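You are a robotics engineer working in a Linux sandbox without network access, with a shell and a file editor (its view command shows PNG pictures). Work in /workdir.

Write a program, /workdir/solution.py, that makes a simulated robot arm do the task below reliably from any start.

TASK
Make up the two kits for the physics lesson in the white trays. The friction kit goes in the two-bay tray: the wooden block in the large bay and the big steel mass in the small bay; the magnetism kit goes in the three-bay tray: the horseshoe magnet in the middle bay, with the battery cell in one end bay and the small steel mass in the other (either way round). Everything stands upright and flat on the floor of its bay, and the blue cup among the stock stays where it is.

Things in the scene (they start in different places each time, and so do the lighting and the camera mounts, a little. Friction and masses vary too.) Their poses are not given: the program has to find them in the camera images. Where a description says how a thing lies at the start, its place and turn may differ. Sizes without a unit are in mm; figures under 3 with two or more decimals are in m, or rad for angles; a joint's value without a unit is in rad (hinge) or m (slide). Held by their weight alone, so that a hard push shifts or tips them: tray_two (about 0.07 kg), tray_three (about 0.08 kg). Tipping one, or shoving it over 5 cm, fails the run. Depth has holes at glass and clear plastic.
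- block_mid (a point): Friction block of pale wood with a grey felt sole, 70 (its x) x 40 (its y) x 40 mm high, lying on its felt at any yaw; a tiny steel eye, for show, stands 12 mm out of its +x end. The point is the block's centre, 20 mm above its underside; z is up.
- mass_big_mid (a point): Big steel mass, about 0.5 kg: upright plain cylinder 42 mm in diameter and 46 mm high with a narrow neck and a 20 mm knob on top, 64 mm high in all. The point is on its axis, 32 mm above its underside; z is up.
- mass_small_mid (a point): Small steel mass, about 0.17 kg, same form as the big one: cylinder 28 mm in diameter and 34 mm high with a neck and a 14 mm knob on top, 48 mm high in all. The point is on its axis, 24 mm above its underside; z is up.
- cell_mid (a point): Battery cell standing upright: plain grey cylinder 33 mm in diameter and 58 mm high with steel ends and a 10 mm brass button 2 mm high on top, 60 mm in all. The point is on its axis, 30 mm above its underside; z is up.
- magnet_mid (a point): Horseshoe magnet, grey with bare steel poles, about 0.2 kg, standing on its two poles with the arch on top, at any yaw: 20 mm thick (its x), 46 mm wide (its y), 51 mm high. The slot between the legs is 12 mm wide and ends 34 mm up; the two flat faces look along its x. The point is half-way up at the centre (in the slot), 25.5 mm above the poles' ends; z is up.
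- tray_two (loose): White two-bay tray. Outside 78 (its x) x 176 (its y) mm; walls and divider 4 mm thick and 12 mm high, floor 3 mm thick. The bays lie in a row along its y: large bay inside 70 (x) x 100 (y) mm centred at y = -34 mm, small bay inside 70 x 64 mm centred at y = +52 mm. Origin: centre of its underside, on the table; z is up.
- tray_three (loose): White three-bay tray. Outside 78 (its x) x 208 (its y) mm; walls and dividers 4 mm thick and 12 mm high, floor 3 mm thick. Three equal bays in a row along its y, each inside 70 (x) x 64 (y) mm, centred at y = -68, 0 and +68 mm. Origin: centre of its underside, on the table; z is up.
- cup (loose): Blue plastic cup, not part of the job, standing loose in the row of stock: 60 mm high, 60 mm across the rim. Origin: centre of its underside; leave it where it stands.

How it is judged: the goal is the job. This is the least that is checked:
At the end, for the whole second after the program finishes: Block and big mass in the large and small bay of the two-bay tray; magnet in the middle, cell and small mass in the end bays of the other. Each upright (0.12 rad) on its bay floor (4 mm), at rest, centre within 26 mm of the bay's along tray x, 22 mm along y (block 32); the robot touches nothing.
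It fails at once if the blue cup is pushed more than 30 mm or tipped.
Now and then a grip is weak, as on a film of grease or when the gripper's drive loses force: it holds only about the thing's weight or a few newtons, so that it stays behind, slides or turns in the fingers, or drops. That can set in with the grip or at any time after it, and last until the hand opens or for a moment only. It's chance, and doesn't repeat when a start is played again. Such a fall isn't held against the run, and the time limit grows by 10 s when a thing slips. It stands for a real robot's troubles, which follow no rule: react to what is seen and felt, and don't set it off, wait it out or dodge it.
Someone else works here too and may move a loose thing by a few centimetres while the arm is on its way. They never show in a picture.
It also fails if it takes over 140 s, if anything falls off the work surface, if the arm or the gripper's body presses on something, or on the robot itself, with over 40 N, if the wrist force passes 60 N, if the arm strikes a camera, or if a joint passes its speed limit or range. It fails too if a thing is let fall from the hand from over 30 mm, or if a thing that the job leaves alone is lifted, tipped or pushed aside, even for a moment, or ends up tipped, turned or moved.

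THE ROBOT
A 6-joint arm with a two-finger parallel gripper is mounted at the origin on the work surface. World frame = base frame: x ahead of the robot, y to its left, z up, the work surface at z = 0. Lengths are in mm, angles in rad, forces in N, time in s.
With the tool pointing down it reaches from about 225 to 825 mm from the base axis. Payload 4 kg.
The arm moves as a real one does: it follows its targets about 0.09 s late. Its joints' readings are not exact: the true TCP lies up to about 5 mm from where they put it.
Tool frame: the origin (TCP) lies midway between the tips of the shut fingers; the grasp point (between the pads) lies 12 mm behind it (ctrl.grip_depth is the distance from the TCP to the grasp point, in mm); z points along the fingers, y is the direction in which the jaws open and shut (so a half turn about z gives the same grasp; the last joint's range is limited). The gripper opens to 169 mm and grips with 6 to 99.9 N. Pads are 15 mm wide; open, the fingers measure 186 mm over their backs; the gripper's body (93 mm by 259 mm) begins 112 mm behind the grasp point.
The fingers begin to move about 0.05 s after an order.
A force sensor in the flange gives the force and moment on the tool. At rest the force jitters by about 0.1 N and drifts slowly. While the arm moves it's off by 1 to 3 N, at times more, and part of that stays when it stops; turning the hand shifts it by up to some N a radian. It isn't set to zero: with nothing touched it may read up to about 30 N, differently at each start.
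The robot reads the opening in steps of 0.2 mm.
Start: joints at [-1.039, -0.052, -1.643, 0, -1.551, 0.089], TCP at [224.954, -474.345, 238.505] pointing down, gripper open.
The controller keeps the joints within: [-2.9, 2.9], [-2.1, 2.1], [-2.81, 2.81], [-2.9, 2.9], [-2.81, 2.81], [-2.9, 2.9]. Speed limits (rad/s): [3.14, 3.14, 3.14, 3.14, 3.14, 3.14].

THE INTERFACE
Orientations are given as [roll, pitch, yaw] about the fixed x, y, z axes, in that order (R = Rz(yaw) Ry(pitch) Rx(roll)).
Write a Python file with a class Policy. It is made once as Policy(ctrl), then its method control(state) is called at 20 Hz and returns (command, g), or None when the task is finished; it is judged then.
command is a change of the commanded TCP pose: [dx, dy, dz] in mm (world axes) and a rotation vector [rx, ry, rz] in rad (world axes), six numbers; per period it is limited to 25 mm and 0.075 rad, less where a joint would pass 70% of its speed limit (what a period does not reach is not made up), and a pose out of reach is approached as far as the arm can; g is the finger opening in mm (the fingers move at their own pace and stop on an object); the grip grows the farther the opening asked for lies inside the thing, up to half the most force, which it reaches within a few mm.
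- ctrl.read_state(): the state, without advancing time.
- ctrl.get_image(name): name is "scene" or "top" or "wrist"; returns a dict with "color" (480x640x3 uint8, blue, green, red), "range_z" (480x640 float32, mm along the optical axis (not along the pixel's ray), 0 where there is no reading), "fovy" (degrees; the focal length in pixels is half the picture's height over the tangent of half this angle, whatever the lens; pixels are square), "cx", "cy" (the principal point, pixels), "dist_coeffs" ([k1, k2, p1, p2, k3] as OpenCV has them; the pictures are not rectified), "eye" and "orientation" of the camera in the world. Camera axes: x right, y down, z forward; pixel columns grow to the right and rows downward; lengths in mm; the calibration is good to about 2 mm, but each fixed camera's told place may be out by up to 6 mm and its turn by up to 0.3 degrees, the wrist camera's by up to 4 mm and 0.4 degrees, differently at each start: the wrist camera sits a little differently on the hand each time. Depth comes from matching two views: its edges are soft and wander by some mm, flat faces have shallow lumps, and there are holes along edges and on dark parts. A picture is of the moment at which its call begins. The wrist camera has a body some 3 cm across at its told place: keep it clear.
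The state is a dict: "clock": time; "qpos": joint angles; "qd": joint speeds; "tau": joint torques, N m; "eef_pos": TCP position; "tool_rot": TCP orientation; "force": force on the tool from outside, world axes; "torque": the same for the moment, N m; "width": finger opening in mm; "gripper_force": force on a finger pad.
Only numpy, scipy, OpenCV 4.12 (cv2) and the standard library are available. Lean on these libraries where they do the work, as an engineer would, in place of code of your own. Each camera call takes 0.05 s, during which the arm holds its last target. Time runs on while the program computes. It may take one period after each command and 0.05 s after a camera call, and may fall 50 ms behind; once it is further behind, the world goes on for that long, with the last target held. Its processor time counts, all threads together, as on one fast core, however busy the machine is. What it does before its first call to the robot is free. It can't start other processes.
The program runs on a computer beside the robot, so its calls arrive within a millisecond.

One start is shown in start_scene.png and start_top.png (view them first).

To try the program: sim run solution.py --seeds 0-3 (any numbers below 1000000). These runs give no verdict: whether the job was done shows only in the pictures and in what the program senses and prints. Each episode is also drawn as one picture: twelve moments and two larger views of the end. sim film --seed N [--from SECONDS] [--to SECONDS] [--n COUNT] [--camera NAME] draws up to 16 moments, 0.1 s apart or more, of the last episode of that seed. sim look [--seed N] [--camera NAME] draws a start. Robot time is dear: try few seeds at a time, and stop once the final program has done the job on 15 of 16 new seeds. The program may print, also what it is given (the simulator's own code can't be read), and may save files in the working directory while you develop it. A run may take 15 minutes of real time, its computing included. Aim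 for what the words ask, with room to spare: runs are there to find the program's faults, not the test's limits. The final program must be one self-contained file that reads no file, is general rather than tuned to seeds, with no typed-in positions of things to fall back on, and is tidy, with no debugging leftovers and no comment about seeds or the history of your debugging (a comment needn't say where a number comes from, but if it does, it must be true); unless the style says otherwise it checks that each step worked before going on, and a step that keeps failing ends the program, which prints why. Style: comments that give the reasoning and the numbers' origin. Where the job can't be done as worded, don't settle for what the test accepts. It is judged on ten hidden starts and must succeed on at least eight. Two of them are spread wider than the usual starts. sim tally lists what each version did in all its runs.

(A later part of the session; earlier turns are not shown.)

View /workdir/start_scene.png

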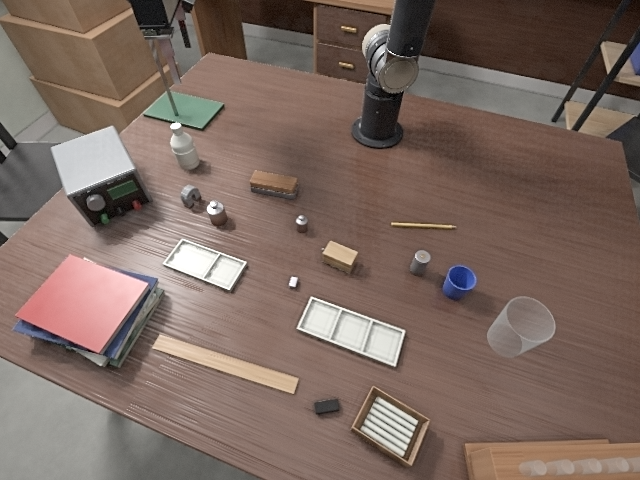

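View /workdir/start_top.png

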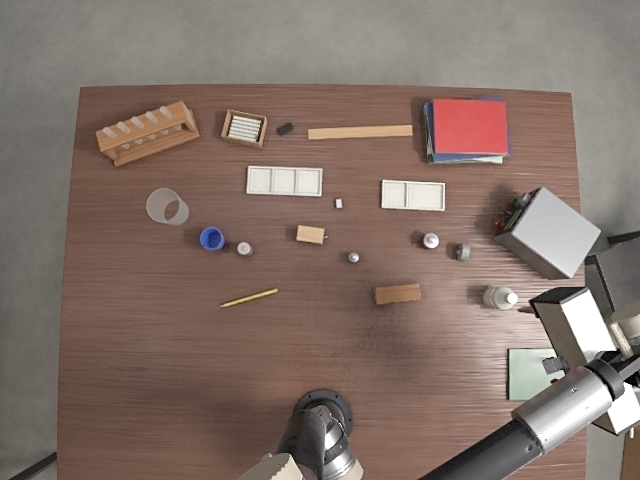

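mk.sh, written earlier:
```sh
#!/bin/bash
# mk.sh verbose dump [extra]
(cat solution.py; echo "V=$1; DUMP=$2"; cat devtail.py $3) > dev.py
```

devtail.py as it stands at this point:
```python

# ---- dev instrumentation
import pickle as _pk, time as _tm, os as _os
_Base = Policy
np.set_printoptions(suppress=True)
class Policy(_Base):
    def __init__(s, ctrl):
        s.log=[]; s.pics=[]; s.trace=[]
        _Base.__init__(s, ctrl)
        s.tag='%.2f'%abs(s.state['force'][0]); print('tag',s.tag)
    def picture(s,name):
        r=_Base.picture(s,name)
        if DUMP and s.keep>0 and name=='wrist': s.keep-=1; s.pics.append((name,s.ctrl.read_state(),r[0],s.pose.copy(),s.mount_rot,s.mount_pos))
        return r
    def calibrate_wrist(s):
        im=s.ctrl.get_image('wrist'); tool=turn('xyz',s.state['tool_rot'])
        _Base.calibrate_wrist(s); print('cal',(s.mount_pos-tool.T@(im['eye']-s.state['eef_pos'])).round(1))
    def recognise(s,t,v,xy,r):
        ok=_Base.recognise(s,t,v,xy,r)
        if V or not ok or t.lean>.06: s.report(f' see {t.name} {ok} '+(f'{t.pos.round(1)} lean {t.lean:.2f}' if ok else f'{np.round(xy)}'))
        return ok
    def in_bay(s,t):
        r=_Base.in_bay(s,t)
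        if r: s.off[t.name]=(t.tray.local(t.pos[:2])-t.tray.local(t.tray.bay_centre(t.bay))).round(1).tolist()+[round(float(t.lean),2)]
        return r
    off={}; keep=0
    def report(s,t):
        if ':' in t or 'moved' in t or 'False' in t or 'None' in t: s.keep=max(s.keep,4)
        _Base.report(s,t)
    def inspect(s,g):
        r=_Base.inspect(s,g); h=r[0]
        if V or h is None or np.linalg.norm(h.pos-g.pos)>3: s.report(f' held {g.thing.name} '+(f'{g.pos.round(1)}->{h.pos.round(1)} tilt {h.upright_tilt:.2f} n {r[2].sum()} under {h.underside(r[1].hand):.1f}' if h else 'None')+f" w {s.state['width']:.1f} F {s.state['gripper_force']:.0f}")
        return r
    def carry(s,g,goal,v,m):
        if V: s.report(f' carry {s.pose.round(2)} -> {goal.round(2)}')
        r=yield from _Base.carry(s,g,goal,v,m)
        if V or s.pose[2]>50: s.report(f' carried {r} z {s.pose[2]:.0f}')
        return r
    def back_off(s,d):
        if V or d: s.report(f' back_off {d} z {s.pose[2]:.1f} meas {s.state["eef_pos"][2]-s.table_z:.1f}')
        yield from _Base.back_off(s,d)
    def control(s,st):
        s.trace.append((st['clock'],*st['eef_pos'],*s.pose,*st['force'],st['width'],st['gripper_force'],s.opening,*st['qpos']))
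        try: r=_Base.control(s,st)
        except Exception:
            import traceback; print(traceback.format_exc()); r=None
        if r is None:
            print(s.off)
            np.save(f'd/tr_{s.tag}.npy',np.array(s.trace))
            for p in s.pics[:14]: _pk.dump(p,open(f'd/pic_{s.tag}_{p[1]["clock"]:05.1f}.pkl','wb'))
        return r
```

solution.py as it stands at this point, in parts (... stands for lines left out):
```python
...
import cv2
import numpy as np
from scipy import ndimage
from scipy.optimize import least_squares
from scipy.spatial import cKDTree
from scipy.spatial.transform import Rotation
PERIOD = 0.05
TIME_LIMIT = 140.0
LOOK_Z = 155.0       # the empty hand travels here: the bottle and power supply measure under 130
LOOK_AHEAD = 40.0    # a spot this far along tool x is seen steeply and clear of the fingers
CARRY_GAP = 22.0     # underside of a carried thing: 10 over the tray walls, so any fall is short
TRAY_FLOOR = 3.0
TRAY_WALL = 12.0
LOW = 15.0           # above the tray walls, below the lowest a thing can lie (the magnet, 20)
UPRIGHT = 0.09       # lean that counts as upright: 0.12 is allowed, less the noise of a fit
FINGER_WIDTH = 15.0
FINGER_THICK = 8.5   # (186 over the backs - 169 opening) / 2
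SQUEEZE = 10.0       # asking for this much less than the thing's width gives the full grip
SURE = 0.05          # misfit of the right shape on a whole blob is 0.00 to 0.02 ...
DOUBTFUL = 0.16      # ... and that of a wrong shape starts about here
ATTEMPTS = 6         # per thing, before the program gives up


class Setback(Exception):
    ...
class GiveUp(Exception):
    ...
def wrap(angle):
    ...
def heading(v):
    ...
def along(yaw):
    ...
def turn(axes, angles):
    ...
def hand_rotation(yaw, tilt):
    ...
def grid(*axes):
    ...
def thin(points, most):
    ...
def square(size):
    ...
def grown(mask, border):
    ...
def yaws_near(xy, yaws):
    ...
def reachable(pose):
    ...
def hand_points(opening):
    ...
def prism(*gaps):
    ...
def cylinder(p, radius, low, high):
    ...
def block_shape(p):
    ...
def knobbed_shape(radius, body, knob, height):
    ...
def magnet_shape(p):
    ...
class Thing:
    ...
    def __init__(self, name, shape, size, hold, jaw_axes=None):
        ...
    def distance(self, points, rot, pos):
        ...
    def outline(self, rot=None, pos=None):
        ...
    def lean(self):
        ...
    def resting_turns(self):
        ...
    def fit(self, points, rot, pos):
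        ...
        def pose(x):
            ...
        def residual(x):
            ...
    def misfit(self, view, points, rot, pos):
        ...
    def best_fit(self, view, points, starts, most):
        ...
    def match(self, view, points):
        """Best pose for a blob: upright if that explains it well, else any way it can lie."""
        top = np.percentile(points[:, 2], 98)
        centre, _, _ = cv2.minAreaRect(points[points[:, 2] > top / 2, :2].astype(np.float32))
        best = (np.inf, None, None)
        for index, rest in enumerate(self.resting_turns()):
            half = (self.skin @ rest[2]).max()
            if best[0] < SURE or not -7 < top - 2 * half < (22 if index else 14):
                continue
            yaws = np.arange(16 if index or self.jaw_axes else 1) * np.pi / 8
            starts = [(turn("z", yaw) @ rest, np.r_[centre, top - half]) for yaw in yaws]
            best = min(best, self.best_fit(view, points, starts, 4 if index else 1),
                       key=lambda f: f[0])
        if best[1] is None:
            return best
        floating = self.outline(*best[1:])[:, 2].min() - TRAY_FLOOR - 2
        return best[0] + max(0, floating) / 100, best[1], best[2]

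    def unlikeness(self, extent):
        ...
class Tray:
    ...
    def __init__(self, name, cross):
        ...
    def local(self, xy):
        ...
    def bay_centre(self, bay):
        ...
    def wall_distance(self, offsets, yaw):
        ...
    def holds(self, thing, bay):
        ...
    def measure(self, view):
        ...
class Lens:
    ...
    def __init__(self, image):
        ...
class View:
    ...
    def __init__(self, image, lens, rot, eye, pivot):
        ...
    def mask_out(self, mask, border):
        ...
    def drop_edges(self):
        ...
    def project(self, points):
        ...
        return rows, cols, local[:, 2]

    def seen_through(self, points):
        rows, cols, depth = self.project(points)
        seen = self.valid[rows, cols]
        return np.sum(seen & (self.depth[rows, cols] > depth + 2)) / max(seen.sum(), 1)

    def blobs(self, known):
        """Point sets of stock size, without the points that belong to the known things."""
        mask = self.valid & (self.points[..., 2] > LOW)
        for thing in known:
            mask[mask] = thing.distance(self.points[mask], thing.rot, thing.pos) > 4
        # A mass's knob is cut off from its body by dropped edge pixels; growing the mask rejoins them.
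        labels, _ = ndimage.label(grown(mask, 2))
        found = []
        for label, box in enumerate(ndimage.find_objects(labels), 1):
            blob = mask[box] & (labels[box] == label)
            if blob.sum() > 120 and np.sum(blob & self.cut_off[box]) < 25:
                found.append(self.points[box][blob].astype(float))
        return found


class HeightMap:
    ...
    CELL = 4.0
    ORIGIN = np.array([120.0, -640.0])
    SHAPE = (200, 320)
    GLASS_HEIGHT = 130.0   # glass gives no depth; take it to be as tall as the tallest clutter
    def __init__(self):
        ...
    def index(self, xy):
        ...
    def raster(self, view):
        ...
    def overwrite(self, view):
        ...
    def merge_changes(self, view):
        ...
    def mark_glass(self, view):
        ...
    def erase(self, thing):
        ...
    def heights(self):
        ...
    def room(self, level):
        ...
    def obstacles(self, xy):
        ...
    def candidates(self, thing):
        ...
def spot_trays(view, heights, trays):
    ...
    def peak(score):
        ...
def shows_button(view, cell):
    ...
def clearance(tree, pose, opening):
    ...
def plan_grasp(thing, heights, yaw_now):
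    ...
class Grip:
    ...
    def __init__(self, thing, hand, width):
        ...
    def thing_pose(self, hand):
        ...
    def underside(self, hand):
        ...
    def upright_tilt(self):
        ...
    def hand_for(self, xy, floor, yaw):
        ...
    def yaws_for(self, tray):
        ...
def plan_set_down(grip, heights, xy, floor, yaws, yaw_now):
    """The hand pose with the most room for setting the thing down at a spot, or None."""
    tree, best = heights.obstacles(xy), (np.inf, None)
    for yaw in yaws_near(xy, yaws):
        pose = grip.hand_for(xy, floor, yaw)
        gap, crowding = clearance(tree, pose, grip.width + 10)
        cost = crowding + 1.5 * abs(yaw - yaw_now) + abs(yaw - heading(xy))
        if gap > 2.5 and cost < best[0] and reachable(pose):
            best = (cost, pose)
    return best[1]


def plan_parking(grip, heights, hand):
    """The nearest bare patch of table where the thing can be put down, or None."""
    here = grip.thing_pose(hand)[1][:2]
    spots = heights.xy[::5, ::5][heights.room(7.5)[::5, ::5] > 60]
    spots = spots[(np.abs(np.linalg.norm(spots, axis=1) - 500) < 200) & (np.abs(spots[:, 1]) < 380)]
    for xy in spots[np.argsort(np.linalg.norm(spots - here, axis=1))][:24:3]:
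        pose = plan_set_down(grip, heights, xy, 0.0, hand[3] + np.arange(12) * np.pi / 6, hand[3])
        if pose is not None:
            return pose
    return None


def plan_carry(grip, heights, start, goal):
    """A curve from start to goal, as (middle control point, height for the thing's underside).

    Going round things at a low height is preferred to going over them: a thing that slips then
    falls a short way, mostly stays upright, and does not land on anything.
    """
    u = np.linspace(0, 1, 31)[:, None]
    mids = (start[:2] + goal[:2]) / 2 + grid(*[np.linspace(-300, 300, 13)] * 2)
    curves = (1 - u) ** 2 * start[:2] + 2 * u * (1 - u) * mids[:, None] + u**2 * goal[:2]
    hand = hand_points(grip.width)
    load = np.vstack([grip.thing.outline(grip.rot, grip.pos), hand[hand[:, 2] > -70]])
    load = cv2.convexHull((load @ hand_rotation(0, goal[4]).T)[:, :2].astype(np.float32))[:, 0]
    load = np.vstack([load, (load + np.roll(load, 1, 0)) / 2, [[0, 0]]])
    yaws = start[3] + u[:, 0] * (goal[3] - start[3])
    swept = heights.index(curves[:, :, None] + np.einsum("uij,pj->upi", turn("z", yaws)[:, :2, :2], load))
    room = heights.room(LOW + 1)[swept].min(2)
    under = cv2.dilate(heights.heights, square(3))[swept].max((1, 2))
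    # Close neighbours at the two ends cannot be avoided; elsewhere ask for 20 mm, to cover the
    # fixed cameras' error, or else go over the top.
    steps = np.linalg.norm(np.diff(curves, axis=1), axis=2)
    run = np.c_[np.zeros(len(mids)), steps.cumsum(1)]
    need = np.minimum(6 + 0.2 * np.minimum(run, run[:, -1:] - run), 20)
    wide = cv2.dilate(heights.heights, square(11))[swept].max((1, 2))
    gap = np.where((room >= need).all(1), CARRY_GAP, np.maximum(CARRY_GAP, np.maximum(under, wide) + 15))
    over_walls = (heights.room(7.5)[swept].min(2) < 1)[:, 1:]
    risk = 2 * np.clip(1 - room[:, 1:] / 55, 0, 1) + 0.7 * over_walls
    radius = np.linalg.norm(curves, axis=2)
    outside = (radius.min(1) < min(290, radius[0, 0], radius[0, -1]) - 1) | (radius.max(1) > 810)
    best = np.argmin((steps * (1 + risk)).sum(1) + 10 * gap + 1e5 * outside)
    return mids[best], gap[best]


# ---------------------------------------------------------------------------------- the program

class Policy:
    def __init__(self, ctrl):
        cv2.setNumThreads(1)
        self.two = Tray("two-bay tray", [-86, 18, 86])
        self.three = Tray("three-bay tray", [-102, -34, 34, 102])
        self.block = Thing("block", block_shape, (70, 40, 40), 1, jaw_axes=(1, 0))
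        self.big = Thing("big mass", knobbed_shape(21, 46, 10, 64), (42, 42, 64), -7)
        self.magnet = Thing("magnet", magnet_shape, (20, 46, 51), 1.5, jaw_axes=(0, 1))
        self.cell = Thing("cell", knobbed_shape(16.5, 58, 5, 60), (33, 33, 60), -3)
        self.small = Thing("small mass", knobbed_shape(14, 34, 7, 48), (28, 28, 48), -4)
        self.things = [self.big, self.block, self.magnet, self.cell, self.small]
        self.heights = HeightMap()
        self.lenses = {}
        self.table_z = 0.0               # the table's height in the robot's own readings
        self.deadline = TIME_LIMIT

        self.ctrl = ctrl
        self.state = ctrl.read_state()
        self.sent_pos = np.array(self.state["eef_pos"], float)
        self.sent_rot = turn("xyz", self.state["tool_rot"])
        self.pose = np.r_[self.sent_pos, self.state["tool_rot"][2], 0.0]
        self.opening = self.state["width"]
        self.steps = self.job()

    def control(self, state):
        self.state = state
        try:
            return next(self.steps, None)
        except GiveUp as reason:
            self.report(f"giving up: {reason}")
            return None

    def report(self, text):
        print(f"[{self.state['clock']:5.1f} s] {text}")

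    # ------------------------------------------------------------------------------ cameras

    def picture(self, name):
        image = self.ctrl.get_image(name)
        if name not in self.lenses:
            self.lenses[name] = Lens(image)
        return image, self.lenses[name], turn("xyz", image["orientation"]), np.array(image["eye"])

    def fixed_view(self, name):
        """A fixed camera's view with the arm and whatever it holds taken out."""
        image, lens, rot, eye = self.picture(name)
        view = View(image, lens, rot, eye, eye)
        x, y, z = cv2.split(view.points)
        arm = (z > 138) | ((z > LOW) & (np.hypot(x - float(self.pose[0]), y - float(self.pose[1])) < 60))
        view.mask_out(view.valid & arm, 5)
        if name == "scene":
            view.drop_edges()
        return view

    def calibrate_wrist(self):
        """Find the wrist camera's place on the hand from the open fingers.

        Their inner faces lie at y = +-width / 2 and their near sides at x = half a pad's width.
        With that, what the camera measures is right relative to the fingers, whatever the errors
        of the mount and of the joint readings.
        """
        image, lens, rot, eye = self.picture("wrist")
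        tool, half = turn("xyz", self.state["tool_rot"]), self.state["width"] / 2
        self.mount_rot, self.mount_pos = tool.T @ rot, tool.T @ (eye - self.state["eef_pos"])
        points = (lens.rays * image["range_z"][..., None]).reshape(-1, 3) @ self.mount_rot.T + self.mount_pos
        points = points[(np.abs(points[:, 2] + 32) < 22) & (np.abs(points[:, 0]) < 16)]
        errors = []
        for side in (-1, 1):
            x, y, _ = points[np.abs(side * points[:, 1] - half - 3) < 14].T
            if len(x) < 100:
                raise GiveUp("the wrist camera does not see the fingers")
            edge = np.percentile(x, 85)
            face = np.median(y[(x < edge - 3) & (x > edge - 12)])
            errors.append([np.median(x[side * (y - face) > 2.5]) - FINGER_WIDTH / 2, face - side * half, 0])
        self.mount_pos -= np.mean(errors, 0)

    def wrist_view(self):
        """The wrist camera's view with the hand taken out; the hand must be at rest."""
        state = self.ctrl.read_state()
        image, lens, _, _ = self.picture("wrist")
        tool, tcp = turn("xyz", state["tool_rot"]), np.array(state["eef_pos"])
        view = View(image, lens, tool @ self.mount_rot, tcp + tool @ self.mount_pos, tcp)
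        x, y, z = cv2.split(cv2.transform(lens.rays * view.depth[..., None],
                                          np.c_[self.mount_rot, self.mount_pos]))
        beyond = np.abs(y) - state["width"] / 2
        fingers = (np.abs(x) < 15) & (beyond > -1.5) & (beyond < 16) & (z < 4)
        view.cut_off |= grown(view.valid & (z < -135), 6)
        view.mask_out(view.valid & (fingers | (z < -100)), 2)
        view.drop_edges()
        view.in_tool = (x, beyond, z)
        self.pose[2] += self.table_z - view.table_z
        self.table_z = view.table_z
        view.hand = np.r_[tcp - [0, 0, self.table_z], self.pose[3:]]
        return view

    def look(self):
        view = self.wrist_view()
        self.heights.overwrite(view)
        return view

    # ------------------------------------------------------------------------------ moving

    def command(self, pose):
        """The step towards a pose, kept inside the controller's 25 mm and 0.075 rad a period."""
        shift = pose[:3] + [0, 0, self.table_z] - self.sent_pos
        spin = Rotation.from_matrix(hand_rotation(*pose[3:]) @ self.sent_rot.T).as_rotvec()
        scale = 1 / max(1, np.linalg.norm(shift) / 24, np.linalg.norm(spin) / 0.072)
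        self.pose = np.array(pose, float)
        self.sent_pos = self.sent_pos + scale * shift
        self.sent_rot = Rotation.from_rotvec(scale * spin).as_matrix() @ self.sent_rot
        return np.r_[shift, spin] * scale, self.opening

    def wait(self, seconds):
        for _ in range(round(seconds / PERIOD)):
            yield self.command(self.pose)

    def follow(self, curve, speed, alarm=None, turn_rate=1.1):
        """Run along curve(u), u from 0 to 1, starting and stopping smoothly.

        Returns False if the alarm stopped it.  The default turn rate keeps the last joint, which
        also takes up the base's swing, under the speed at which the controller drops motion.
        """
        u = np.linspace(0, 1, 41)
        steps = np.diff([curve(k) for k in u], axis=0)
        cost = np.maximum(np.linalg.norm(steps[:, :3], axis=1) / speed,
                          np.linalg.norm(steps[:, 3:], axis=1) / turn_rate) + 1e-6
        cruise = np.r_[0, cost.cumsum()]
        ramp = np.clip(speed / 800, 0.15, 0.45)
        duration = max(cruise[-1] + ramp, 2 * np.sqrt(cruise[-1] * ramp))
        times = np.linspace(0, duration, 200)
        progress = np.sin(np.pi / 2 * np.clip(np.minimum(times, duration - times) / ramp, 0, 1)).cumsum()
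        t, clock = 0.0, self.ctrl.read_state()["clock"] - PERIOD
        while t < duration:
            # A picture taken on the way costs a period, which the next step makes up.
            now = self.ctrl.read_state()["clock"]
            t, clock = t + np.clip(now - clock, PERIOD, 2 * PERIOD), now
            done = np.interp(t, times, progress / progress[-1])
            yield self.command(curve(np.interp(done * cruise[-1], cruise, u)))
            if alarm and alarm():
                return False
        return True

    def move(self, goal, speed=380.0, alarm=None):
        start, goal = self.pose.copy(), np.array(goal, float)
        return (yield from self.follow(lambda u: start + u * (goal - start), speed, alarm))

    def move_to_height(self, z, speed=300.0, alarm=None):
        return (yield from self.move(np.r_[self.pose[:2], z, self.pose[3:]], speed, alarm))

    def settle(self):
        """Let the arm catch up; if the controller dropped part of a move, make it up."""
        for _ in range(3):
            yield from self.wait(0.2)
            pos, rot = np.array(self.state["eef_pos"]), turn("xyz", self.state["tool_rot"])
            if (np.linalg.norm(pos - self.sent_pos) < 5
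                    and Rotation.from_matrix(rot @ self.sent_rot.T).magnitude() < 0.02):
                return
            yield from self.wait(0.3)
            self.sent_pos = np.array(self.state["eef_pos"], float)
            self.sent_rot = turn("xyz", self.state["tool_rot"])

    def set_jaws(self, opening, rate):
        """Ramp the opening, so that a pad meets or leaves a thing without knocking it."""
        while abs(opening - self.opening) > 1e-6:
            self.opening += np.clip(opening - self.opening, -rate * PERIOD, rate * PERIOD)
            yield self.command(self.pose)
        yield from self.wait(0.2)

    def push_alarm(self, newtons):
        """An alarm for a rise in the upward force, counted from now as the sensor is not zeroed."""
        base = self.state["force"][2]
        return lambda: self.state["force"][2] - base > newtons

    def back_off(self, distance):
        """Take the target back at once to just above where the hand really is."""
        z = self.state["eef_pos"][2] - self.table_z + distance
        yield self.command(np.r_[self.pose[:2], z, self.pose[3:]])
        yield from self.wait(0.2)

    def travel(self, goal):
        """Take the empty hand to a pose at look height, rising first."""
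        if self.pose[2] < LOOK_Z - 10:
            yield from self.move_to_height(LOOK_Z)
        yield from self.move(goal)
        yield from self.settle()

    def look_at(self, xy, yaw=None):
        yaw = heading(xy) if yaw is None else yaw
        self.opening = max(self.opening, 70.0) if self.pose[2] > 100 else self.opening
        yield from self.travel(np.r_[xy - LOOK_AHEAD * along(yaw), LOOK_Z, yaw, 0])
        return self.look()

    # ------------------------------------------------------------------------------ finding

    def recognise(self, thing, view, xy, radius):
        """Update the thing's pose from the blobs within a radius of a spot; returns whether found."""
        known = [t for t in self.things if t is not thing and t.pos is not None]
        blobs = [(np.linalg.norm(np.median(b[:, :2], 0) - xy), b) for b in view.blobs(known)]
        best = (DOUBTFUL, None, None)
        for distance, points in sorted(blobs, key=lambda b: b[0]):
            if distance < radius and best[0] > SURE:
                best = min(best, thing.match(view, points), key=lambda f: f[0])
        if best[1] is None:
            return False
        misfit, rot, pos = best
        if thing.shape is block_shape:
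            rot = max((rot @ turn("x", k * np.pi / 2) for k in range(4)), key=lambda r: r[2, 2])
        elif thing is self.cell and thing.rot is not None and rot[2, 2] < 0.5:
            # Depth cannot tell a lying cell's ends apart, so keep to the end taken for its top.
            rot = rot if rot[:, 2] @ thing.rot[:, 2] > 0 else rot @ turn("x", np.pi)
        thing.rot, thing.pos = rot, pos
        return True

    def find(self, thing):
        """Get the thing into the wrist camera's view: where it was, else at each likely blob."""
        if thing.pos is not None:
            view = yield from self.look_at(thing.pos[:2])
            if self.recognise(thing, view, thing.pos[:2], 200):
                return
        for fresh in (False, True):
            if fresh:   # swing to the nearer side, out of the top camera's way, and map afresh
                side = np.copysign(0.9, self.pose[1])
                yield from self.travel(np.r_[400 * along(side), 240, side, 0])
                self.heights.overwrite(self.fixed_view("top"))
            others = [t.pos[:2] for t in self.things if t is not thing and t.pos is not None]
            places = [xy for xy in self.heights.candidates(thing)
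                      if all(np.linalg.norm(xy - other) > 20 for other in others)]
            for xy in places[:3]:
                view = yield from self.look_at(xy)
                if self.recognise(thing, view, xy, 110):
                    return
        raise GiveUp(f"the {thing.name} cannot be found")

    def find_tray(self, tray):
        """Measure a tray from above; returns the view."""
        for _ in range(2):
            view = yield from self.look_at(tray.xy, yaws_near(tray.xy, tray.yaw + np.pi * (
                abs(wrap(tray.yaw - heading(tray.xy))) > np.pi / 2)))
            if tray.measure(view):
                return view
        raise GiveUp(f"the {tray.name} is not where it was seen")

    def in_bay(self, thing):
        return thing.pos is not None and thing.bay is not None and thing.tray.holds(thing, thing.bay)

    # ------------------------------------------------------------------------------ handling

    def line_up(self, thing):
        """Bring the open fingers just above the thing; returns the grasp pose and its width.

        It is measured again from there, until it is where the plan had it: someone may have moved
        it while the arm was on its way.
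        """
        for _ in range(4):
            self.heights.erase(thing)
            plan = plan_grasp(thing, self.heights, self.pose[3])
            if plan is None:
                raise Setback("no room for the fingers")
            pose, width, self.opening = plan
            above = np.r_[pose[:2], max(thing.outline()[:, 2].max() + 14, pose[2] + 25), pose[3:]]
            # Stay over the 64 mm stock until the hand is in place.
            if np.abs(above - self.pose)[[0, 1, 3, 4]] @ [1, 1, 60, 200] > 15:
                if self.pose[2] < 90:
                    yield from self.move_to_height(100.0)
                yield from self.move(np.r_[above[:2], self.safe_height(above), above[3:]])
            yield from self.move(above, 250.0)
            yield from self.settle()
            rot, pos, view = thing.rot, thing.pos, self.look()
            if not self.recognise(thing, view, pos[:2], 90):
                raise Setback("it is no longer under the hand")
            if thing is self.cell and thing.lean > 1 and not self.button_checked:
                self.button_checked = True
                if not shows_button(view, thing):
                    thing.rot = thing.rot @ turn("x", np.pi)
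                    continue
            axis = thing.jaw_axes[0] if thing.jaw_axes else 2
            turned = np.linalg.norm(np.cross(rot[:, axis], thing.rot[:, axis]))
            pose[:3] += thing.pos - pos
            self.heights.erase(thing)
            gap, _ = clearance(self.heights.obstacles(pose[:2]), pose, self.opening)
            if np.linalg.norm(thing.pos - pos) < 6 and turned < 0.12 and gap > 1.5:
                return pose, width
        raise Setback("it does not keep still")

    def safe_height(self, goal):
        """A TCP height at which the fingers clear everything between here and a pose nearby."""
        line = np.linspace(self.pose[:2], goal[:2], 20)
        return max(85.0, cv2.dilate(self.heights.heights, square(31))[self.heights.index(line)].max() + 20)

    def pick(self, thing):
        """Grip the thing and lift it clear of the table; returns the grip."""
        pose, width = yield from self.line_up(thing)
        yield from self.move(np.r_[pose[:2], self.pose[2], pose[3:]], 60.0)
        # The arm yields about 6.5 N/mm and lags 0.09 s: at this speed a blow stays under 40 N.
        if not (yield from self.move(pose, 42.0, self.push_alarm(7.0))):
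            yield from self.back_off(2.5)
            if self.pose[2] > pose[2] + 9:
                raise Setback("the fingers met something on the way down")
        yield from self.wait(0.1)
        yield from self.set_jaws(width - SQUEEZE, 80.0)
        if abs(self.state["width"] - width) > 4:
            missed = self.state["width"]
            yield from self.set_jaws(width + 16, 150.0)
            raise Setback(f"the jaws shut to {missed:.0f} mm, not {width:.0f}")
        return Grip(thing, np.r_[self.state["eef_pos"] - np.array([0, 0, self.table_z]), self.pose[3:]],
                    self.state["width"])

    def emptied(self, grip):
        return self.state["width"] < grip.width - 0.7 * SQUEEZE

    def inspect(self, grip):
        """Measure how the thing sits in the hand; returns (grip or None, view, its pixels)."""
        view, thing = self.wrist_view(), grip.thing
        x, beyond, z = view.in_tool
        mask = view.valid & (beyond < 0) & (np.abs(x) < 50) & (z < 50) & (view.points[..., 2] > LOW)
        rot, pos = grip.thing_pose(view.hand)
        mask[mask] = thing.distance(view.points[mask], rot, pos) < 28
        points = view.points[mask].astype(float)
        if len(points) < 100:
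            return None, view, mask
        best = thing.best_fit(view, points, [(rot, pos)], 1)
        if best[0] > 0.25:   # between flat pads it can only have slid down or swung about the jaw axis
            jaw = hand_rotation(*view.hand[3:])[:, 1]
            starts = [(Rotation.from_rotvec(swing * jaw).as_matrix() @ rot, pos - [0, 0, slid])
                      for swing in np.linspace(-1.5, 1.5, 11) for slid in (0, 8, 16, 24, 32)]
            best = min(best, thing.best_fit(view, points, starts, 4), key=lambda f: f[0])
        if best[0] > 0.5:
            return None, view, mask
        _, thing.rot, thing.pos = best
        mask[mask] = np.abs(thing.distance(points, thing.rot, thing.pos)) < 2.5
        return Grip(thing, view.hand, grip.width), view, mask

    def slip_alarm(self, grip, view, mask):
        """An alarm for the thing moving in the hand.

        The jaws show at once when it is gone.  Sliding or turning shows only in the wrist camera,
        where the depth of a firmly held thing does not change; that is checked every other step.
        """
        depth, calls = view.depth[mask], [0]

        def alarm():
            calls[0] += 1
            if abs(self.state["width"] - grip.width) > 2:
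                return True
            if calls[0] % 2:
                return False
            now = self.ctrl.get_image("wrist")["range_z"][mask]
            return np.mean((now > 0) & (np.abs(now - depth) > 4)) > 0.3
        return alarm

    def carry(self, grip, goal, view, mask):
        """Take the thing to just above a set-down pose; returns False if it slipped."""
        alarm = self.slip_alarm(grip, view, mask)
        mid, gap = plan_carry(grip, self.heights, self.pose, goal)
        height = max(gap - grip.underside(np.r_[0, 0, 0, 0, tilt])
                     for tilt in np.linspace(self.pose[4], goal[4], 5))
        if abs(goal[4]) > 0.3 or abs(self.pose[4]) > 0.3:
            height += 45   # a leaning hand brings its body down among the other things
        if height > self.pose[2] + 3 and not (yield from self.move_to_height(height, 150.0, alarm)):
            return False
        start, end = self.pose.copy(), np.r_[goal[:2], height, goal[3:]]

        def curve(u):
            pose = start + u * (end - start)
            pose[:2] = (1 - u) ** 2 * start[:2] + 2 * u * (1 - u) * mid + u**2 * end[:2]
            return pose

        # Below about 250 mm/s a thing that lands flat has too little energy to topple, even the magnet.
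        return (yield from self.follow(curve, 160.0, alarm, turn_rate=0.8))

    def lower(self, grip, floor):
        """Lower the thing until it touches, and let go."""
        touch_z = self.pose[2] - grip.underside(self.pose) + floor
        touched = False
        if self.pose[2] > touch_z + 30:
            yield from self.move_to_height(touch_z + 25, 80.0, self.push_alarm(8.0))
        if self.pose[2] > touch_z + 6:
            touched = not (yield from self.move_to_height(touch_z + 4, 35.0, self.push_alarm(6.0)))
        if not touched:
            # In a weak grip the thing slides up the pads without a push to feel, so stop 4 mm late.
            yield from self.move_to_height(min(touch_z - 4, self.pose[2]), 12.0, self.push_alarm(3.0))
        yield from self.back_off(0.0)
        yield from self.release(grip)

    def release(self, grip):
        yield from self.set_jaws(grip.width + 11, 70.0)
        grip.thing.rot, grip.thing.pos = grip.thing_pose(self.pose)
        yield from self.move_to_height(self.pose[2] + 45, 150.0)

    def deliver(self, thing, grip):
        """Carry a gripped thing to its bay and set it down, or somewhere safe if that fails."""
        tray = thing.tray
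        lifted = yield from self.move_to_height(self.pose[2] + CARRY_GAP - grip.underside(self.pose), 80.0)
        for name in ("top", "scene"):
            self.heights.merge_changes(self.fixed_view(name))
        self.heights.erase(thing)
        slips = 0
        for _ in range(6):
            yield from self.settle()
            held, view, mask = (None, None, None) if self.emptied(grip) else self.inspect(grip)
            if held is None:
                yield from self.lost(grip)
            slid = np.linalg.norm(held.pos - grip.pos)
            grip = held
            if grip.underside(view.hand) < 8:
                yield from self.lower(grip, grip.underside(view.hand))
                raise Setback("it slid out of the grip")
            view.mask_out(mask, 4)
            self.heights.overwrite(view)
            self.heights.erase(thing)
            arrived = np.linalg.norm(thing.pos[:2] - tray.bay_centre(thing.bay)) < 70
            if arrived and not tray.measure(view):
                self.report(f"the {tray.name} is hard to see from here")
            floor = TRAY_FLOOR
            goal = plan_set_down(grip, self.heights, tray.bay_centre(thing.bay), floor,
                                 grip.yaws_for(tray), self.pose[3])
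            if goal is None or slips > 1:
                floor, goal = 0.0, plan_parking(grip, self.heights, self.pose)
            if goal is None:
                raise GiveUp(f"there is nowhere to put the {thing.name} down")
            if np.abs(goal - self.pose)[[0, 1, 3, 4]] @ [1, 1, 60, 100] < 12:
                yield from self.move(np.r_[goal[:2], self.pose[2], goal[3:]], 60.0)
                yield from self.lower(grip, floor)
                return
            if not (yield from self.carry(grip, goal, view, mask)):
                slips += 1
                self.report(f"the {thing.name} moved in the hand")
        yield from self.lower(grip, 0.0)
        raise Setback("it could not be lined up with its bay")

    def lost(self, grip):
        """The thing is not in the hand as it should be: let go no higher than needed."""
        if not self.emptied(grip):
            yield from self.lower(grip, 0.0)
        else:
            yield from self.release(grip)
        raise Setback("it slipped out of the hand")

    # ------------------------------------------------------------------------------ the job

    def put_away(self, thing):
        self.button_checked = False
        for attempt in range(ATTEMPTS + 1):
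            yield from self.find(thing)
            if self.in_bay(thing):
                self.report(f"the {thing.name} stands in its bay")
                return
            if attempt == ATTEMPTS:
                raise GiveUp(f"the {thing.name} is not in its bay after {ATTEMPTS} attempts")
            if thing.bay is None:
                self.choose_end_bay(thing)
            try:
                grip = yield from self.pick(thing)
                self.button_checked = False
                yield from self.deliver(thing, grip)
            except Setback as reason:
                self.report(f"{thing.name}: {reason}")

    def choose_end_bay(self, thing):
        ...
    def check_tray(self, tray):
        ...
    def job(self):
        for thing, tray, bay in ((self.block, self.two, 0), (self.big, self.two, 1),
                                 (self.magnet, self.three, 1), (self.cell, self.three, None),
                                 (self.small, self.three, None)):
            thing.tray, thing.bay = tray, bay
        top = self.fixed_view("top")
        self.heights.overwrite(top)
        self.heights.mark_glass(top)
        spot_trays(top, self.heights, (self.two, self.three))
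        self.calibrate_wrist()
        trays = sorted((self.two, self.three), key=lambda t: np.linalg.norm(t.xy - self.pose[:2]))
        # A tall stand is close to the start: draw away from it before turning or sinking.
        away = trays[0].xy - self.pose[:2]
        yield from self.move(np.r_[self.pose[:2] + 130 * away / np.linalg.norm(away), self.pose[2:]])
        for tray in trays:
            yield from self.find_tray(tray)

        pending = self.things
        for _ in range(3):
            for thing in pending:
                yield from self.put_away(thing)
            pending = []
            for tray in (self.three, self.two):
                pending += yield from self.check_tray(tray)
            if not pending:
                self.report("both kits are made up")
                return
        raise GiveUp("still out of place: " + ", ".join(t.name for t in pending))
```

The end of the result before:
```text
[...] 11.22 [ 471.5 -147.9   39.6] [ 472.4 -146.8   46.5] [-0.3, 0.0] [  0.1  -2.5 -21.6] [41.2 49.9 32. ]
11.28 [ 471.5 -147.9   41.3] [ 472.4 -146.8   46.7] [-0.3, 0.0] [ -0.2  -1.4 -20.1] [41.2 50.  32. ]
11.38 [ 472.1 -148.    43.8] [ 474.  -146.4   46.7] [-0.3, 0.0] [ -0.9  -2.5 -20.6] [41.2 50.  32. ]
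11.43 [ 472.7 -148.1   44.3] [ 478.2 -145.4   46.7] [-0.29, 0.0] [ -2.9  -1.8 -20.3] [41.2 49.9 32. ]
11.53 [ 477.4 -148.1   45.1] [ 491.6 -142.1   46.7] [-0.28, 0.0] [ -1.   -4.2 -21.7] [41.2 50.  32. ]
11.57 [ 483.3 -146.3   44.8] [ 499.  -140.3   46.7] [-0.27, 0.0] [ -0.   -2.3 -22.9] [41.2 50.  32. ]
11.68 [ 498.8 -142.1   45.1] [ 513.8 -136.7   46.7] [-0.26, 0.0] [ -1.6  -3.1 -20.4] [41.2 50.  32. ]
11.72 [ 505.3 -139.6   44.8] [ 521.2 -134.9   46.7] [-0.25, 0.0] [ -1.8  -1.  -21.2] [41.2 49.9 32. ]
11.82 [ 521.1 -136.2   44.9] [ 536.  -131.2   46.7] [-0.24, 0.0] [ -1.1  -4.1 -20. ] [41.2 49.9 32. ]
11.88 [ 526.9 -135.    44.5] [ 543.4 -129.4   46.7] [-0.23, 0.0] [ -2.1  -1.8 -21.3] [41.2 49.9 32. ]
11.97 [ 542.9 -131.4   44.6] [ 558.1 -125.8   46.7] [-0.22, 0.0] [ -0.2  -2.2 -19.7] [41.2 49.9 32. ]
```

```bash
cd /workdir; python3 - <<'E'
s=open('solution.py').read()
def rep(a,b):
    global s
    assert s.count(a)==1,(s.count(a),a); s=s.replace(a,b)
def between(a,b,new):
    global s
    i=s.index(a); j=s.index(b,i); s=s[:i]+new+s[j:]
rep('''    def blobs(self, known):
        """Point sets of stock size, without the points that belong to the known things."""''',
'''    def blobs(self, known, whole):
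        """Point sets that stand off the table, without the points of the known things.

        With `whole`, blobs that run out of sight are left out: part of the board eraser would pass
        for the block.
        """''')
rep("if blob.sum() > 120 and np.sum(blob & self.cut_off[box]) < 25:","if blob.sum() > 120 and not (whole and np.sum(blob & self.cut_off[box]) > 25):")
rep("def recognise(self, thing, view, xy, radius):","def recognise(self, thing, view, xy, radius, whole=True):")
rep("view.blobs(known)]","view.blobs(known, whole)]")
rep('''        best = (np.inf, None, None)
        for index, rest in enumerate(self.resting_turns()):''','''        best = (np.inf, None, None)
        if self.pos is not None and np.linalg.norm(self.pos[:2] - centre) < 15:
            best = self.best_fit(view, points, [(self.rot, self.pos)], 1)
        for index, rest in enumerate(self.resting_turns()):''')
rep('''"""Best pose for a blob: upright if that explains it well, else any way it can lie."""''','''"""Best pose for a blob: as last seen or upright if that fits, else any way it can lie."""''')
rep("SQUEEZE = 10.0 ","RELEASE = 14.0       # extra opening on letting go; the arm sways up to 4 mm as it starts to rise\nSQUEEZE = 10.0 ")
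rep("clearance(tree, pose, grip.width + 10)","clearance(tree, pose, grip.width + RELEASE)")
rep("        self.deadline = TIME_LIMIT\n","")
between("def plan_parking","def plan_carry",'''def plan_parking(grip, heights, hand):
    """The nearest bare patch of table where the thing can be put down, or None."""
    rot, pos = grip.thing_pose(hand)
    room = heights.room(7.5)
    if room[heights.index(grip.thing.outline(rot, pos)[:, :2])].min() > 0:
        pose = plan_set_down(grip, heights, pos[:2], 0.0, [hand[3]], hand[3])
        if pose is not None:
            return pose
    spots = heights.xy[::4, ::4][room[::4, ::4] > grip.thing.size[:2].max() / 2 + 25]
    spots = spots[(np.abs(np.linalg.norm(spots, axis=1) - 510) < 200) & (np.abs(spots[:, 1]) < 400)]
    for xy in spots[np.argsort(np.linalg.norm(spots - pos[:2], axis=1))][:150:10]:
        pose = plan_set_down(grip, heights, xy, 0.0, hand[3] + np.arange(12) * np.pi / 6, hand[3])
        if pose is not None:
            return pose
    return None


def safe_height(heights, poses, points):
    """The TCP height at which these points of the hand pass 10 mm over everything under the poses."""
    tall = cv2.dilate(heights.heights, square(5))
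    height = 0.0
    for pose in poses:
        offsets = points @ hand_rotation(*pose[3:]).T
        height = max(height, (tall[heights.index(offsets[:, :2] + pose[:2])] - offsets[:, 2]).max())
    return height + 10


''')
between("    def find(self, thing):","    def find_tray",'''    def find(self, thing):
        """Get the thing into the wrist camera's view: where it was, else at each likely blob."""
        if thing.pos is not None:
            close = np.linalg.norm(thing.pos[:2] - self.pose[:2]) < 80
            view = yield from self.look_at(thing.pos[:2], self.pose[3] if close else None)
            if self.recognise(thing, view, thing.pos[:2], 200):
                return view
        for fresh in (False, True):
            if fresh:   # swing to the nearer side, out of the top camera's way, and map afresh
                side = np.copysign(0.8, self.pose[1])
                yield from self.travel(np.r_[420 * along(side), 240, side, 0])
                self.heights.overwrite(self.fixed_view("top"))
            others = [t.pos[:2] for t in self.things if t is not thing and t.pos is not None]
            places = [xy for xy in self.heights.candidates(thing)
                      if all(np.linalg.norm(xy - other) > 20 for other in others)]
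            for xy in places[:3]:
                view = yield from self.look_at(xy)
                if self.recognise(thing, view, xy, 110):
                    return view
        raise GiveUp(f"the {thing.name} cannot be found")

''')
between("            # Stay over the 64 mm","            yield from self.settle()\n            rot, pos",'''            yield from self.hop(above)
''')
rep("if not self.recognise(thing, view, pos[:2], 90):","if not self.recognise(thing, view, pos[:2], 90, whole=False):")
between("    def safe_height(self, goal):","    def pick(",'''    def hop(self, goal):
        """Move the empty hand to a pose close by, passing over whatever stands in between."""
        height = max(goal[2], safe_height(self.heights, np.linspace(self.pose, goal, 8),
                                          hand_points(self.opening)))
        if np.abs(goal - self.pose)[[0, 1, 3, 4]] @ [1, 1, 60, 200] > 8:
            if self.pose[2] < height - 2:
                yield from self.move_to_height(height)
            yield from self.move(np.r_[goal[:2], height, goal[3:]], 280.0)
        if np.abs(goal - self.pose).max() > 0.01:
            yield from self.move(goal, 200.0)

''')
rep('''        if abs(self.state["width"] - width) > 4:
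            missed = self.state["width"]
            yield from self.set_jaws(width + 16, 150.0)
            raise Setback(f"the jaws shut to {missed:.0f} mm, not {width:.0f}")
        return Grip(thing, np.r_[self.state["eef_pos"] - np.array([0, 0, self.table_z]), self.pose[3:]],
                    self.state["width"])
''','''        grip = Grip(thing, self.hand(), self.state["width"])
        if abs(grip.width - width) > 4:
            yield from self.set_jaws(width + RELEASE, 100.0)
            raise Setback(f"the jaws shut to {grip.width:.0f} mm, not {width:.0f}")
        return grip

    def hand(self):
        """The hand's pose with its place as read, which may be 2 mm from the one asked for."""
        return np.r_[np.array(self.state["eef_pos"]) - [0, 0, self.table_z], self.pose[3:]]

    def weak(self, grip):
        """Whether the jaws have lost their 50 N or their hold on the thing's full width."""
        return self.state["gripper_force"] < 25 or abs(self.state["width"] - grip.width) > 2
''')
rep('''Grip the thing and lift it clear of the table; returns the grip.''','''Lower the fingers round the thing and shut them; returns the grip.''')
rep('''            if abs(self.state["width"] - grip.width) > 2:
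                return True''','''            if self.weak(grip):
                return True''')
rep("The jaws show at once when it is gone.  Sliding","The jaws show at once when it is gone or their drive fails.  Sliding")
between("    def carry(self","    # ------------------------------------------------------------------------------ the job",'''    def carry(self, grip, goal, alarm):
        """Take the thing to just above a set-down pose; returns False if the alarm stopped it."""
        start = self.pose.copy()
        mid, gap = plan_carry(grip, self.heights, start, goal)

        def curve(u):
            pose = start + u * (goal - start)
            pose[:2] = (1 - u) ** 2 * start[:2] + 2 * u * (1 - u) * mid + u**2 * goal[:2]
            pose[2] = start[2] + u * (height - start[2])
            return pose

        height = max(gap - grip.underside(np.r_[0, 0, 0, 0, tilt])
                     for tilt in np.linspace(start[4], goal[4], 5))
        body = hand_points(grip.width)   # a leaning hand brings its body down among the clutter
        height = max(height, safe_height(self.heights, map(curve, np.linspace(0, 1, 25)),
                                         body[body[:, 2] < -70]))
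        if height > start[2] + 3:
            if not (yield from self.move_to_height(height, 120.0, alarm)):
                return False
            start[2] = height
        # Below about 250 mm/s a thing that lands flat has too little energy to topple, even the magnet.
        return (yield from self.follow(curve, 160.0, alarm, turn_rate=0.8))

    def lower(self, grip, floor):
        """Lower the thing until it touches; returns how far above the floor that was."""
        touch_z = self.pose[2] - grip.underside(self.hand()) + floor
        # Slower as it gets nearer.  In a weak grip the thing slides up the pads with no push to be
        # felt, so the last stage ends 4 mm after it should have touched.
        for above, speed, newtons in ((22, 70.0, 8.0), (4, 35.0, 6.0), (-4, 12.0, 3.0)):
            if self.pose[2] > touch_z + above + 3:
                if not (yield from self.move_to_height(touch_z + above, speed, self.push_alarm(newtons))):
                    break
        yield from self.back_off(0.0)
        return grip.underside(self.hand()) - floor

    def release(self, grip):
        yield from self.set_jaws(grip.width + RELEASE, 70.0)
        grip.thing.rot, grip.thing.pos = grip.thing_pose(self.hand())
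        yield from self.move_to_height(self.pose[2] + 40, 150.0)

    def abandon(self, grip, reason):
        """Let go of a thing that is slipping out, lowering it first if it is still in the jaws."""
        if not self.emptied(grip):
            if (yield from self.lower(grip, 0.0)) > 25:
                raise GiveUp(f"the {grip.thing.name} cannot be lowered far enough to let go")
        yield from self.release(grip)
        raise Setback(reason)

    def deliver(self, thing, grip):
        """Carry a gripped thing to its bay and set it down.

        A grip that has slipped is not trusted any further: unless it is at its bay already, the
        thing goes down on the nearest bare table, to be gripped afresh.
        """
        tray, slipped, blocked = thing.tray, False, 0
        yield from self.move_to_height(self.pose[2] + CARRY_GAP - grip.underside(self.pose), 80.0,
                                       lambda: self.weak(grip))
        for name in ("top", "scene"):
            self.heights.merge_changes(self.fixed_view(name))
        self.heights.erase(thing)
        for leg in range(7):
            yield from self.settle()
            held, view, mask = (None, None, None) if self.emptied(grip) else self.inspect(grip)
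            if held is None:
                yield from self.abandon(grip, "it slipped out of the hand")
            if held.underside(view.hand) < 8:
                yield from self.abandon(held, "the grip does not hold it up")
            # A thing that lay askew is squared by the pads, so the first look may differ more.
            slipped |= self.weak(grip) or held.pos[2] - grip.pos[2] > 4
            grip = held
            view.mask_out(mask, 4)
            self.heights.overwrite(view)
            self.heights.erase(thing)

            arrived = np.linalg.norm(thing.pos[:2] - tray.bay_centre(thing.bay)) < 70
            if arrived:
                tray.measure(view)
            floor, goal = TRAY_FLOOR, None
            if blocked < 2 and (arrived or not slipped):
                goal = plan_set_down(grip, self.heights, tray.bay_centre(thing.bay), floor,
                                     grip.yaws_for(tray), self.pose[3])
            if goal is None:
                floor, goal = 0.0, plan_parking(grip, self.heights, self.pose)
            if goal is None:
                yield from self.abandon(grip, "there is no room to put it down")

            if np.abs(goal - self.pose)[[0, 1, 3, 4]] @ [1, 1, 60, 100] > 12:
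                alarm = (lambda: self.emptied(grip)) if slipped else self.slip_alarm(grip, view, mask)
                slipped |= not (yield from self.carry(grip, goal, alarm))
                continue
            yield from self.move(np.r_[goal[:2], self.pose[2], goal[3:]], 60.0)
            short = yield from self.lower(grip, floor)
            if short < 6 or (short < 22 and (slipped or self.weak(grip))) or self.emptied(grip):
                yield from self.release(grip)
                if floor == 0:
                    raise Setback("it slipped; put down to be gripped afresh" if slipped
                                  else "put down on the table to be gripped afresh")
                return
            blocked += 1   # it met something early: rise and look again
            yield from self.move_to_height(self.pose[2] + 15, 80.0)
        yield from self.abandon(grip, "it could not be brought to its bay")

''')
rep("            # A thing that lay askew is squared by the pads, so the first look may differ more.\n","")
rep('''            yield from self.find(thing)
            if self.in_bay''','''            view = yield from self.find(thing)
            if np.linalg.norm(thing.pos[:2] - thing.tray.xy) < 130:
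                thing.tray.measure(view)
            if self.in_bay''')
rep('''            pending = []
            for tray in (self.three, self.two):
                pending += yield from self.check_tray(tray)
''','''            pending = []
            for tray in (self.three, self.two):
                if self.state["clock"] < TIME_LIMIT - 5:   # each thing has been seen in place once
                    pending += yield from self.check_tray(tray)
''')
open('solution.py','w').write(s)
s=open('devtail.py').read()
s=s.replace("def recognise(s,t,v,xy,r):","def recognise(s,t,v,xy,r,whole=True):").replace("recognise(s,t,v,xy,r)\n","recognise(s,t,v,xy,r,whole)\n").replace("goal,v,m)","goal,a)")
s+='''
_sb=shows_button
def shows_button(view, cell):
    disc = grid(*[np.linspace(-8, 8, 13)] * 2)
    rows, cols, _ = view.project(np.c_[disc, np.full(len(disc), 29.0)] @ cell.rot.T + cell.pos)
    blue, _, red = view.color[rows, cols].T.astype(float)
    print('button',np.percentile((red - blue) / (red + blue + 20),[10,25,50,75,90]).round(2))
    return _sb(view,cell)
'''
open('devtail.py','w').write(s)
E
cat > topple.py <<'E'

# ---- test harness: lay chosen things over before handling them normally
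_Dev=Policy
class Policy(_Dev):
    def put_away(s,t):
        if t.name in TOPPLE and not hasattr(t,'done'):
            t.done=1
            yield from s.find(t)
            g=yield from s.pick(t)
            yield from s.move_to_height(70,100.)
            room=s.heights.room(7.5); sp=s.heights.xy[room>75]; sp=sp[(abs(np.linalg.norm(sp,axis=1)-500)<100)&(abs(sp[:,1])<300)]
            xy=sp[np.argmin(np.linalg.norm(sp-t.pos[:2],axis=1))]
            yield from s.move_to_height(110,200.)
            dy,tilt=TOPPLE[t.name]
            yield from s.move(np.r_[xy,110,heading(xy)+dy,tilt],200.)
            yield from s.settle()
            yield from s.lower(g,0.)
            yield from s.set_jaws(g.width+25,60.)
            yield from s.wait(.5)
            t.rot,t.pos=g.thing_pose(s.hand())
            s.report('TOPPLED: '+t.name)
        if t.name in TOPPLE or not ONLY: yield from _Dev.put_away(s,t)
    def check_tray(s,tr):
        if ONLY: return []
        return (yield from _Dev.check_tray(s,tr))
E
./mk.sh 1 1 topple.py; echo "ONLY=1;TOPPLE={'cell':(0.3,0.9),'magnet':(1.3,0.9),'big mass':(-1.0,0.95)}" >> dev.py; sim run dev.py --seeds 5
```

```text
seed 5: ran (105.74 s, 0.54 s of it while the program computed)
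  peaks (forces smoothed over 0.04 s; joint_speed as a share of its limit): {'wrist_N': 11.23, 'joint_speed': 0.54}
  printed:
    tag 2.37
    cal [-3.2 -2.2 -0. ]
    [  5.9 s]  see big mass True [436.1   5.2  32.6] lean 0.01
    [  6.8 s]  see big mass True [436.9   4.5  32.6] lean 0.01
    [ 14.4 s]  back_off 0.0 z 28.8 meas 30.6
    [ 16.0 s] TOPPLED: big mass
    [ 18.3 s]  see big mass True [447.6 -84.6  20.6] lean 1.57
    [ 19.7 s]  see big mass True [446.8 -82.4  20.5] lean 1.58
    [ 22.1 s]  held big mass [  4.5  -1.  -11.4]->[  4.3  -0.  -11.3] tilt -0.80 n 4062 under -0.7 w 41.5 F 15
    [ 22.6 s]  back_off 0.0 z 13.1 meas 15.1
    [ 23.9 s] big mass: the grip does not hold it up
    [ 26.1 s]  see big mass True [447.6 -85.2  20.4] lean 1.58
    [ 27.4 s]  see big mass True [446.4 -82.6  20.5] lean 1.58
    [ 30.2 s]  held big mass [  4.6  -1.  -11.3]->[  4.3  -0.3 -11.4] tilt -0.80 n 4290 under 21.8 w 41.2 F 50
    [ 30.2 s]  carry [441.15 -71.81  38.36  -1.12   0.79] -> [625.28 -75.62  24.14  -0.94  -0.8 ]
    [ 32.9 s]  carried True z 48
    [ 33.7 s]  held big mass [  4.3  -0.3 -11.4]->[  4.    0.  -11.3] tilt -0.81 n 4235 under 26.0 w 41.2 F 50
    [ 35.4 s]  back_off 0.0 z 23.7 meas 25.3
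    [ 38.8 s]  see big mass True [623.  -72.9  35.6] lean 0.01
    [ 38.8 s] the big mass stands in its bay
    [ 40.3 s]  see magnet True [ 577.2 -334.5   25.7] lean 0.01
    [ 41.3 s]  see magnet True [ 576.6 -334.5   25.8] lean 0.01
    [ 48.4 s]  back_off 0.0 z 32.1 meas 33.4
    [ 49.9 s] TOPPLED: magnet
    [ 52.2 s]  see magnet True [ 565.6 -125.1   24.5] lean 2.25
    [ 53.8 s]  see magnet True [ 566.9 -123.    24. ] lean 2.22
    [ 54.5 s]  see magnet True [ 567.1 -122.7   23.8] lean 2.24
    [ 57.6 s]  held magnet [ 1.6 -0.1 -2.7]->[ 3.3 -1.2 -2.2] tilt -0.30 n 2474 under 22.2 w 19.6 F 50
    [ 57.6 s]  carry [ 567.68 -121.6    43.55    1.05   -0.95] -> [655.02 168.19  23.09   1.43  -0.3 ]
    [ 61.1 s]  carried True z 75
    [ 61.3 s]  held magnet [ 3.3 -1.2 -2.2]->[ 3.5 -1.2 -2. ] tilt -0.29 n 2464 under 57.4 w 19.6 F 50
    [ 63.4 s]  back_off 0.0 z 22.5 meas 23.7
    [ 66.4 s]  see magnet True [653.9 171.2  26.7] lean 1.54
    [ 67.7 s]  see magnet True [654.6 174.2  26.5] lean 1.55
    [ 70.6 s]  held magnet [ 1.2 -0.1 -6.1]->[ 1.4 -1.1 -6.2] tilt 0.78 n 2793 under 21.6 w 19.4 F 50
    [ 70.6 s]  carry [655.13 177.57  40.34   1.43  -0.77] -> [652.8  167.99  25.18   1.42   0.78]
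    [ 73.1 s]  carried True z 50
    [ 73.3 s]  held magnet [ 1.4 -1.1 -6.2]->[ 1.8 -1.7 -6.1] tilt 0.80 n 2797 under 25.3 w 19.4 F 50
    [ 74.8 s]  back_off 0.0 z 23.9 meas 25.3
    [ 78.2 s]  see magnet True [653.2 172.6  28.8] lean 0.01
    [ 78.2 s] the magnet stands in its bay
    [ 80.1 s]  see cell True [548.8  79.4  30. ] lean 0.01
    [ 81.1 s]  see cell True [547.5  78.8  30.1] lean 0.01
    [ 88.1 s]  back_off 0.0 z 26.1 meas 27.7
    [ 89.6 s] TOPPLED: cell
    [ 91.9 s]  see cell True [537.   87.   16.6] lean 1.57
    [ 93.3 s]  see cell True [536.9  86.3  16.5] lean 1.56
    button [0.12 0.15 0.22 0.33 0.39]
    [ 96.0 s]  held cell [ 2.  -0.1 -9.2]->[ 1.8 -0.1 -9.1] tilt -0.79 n 4034 under 21.6 w 32.2 F 50
    [ 96.0 s]  carry [529.74  82.78  33.57   0.46   0.79] -> [646.39 107.87  25.34   0.9   -0.79]
    [ 98.6 s]  carried True z 47
    [ 99.3 s]  held cell [ 1.8 -0.1 -9.1]->[ 1.5 -0.1 -9.2] tilt -0.80 n 4007 under 25.4 w 32.2 F 50
    [101.0 s]  back_off 0.0 z 24.9 meas 25.9
    [104.4 s]  see cell True [643.1 104.8  33. ] lean 0.01
    [104.4 s] the cell stands in its bay
    [104.4 s] both kits are made up
    {'big mass': [-0.0, -0.8, 0.01], 'magnet': [-0.4, 1.4, 0.01], 'cell': [-0.5, 0.9, 0.01]}
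seed 5 drawn, picture: /workdir/pics/film_8_5.png
1 run
```

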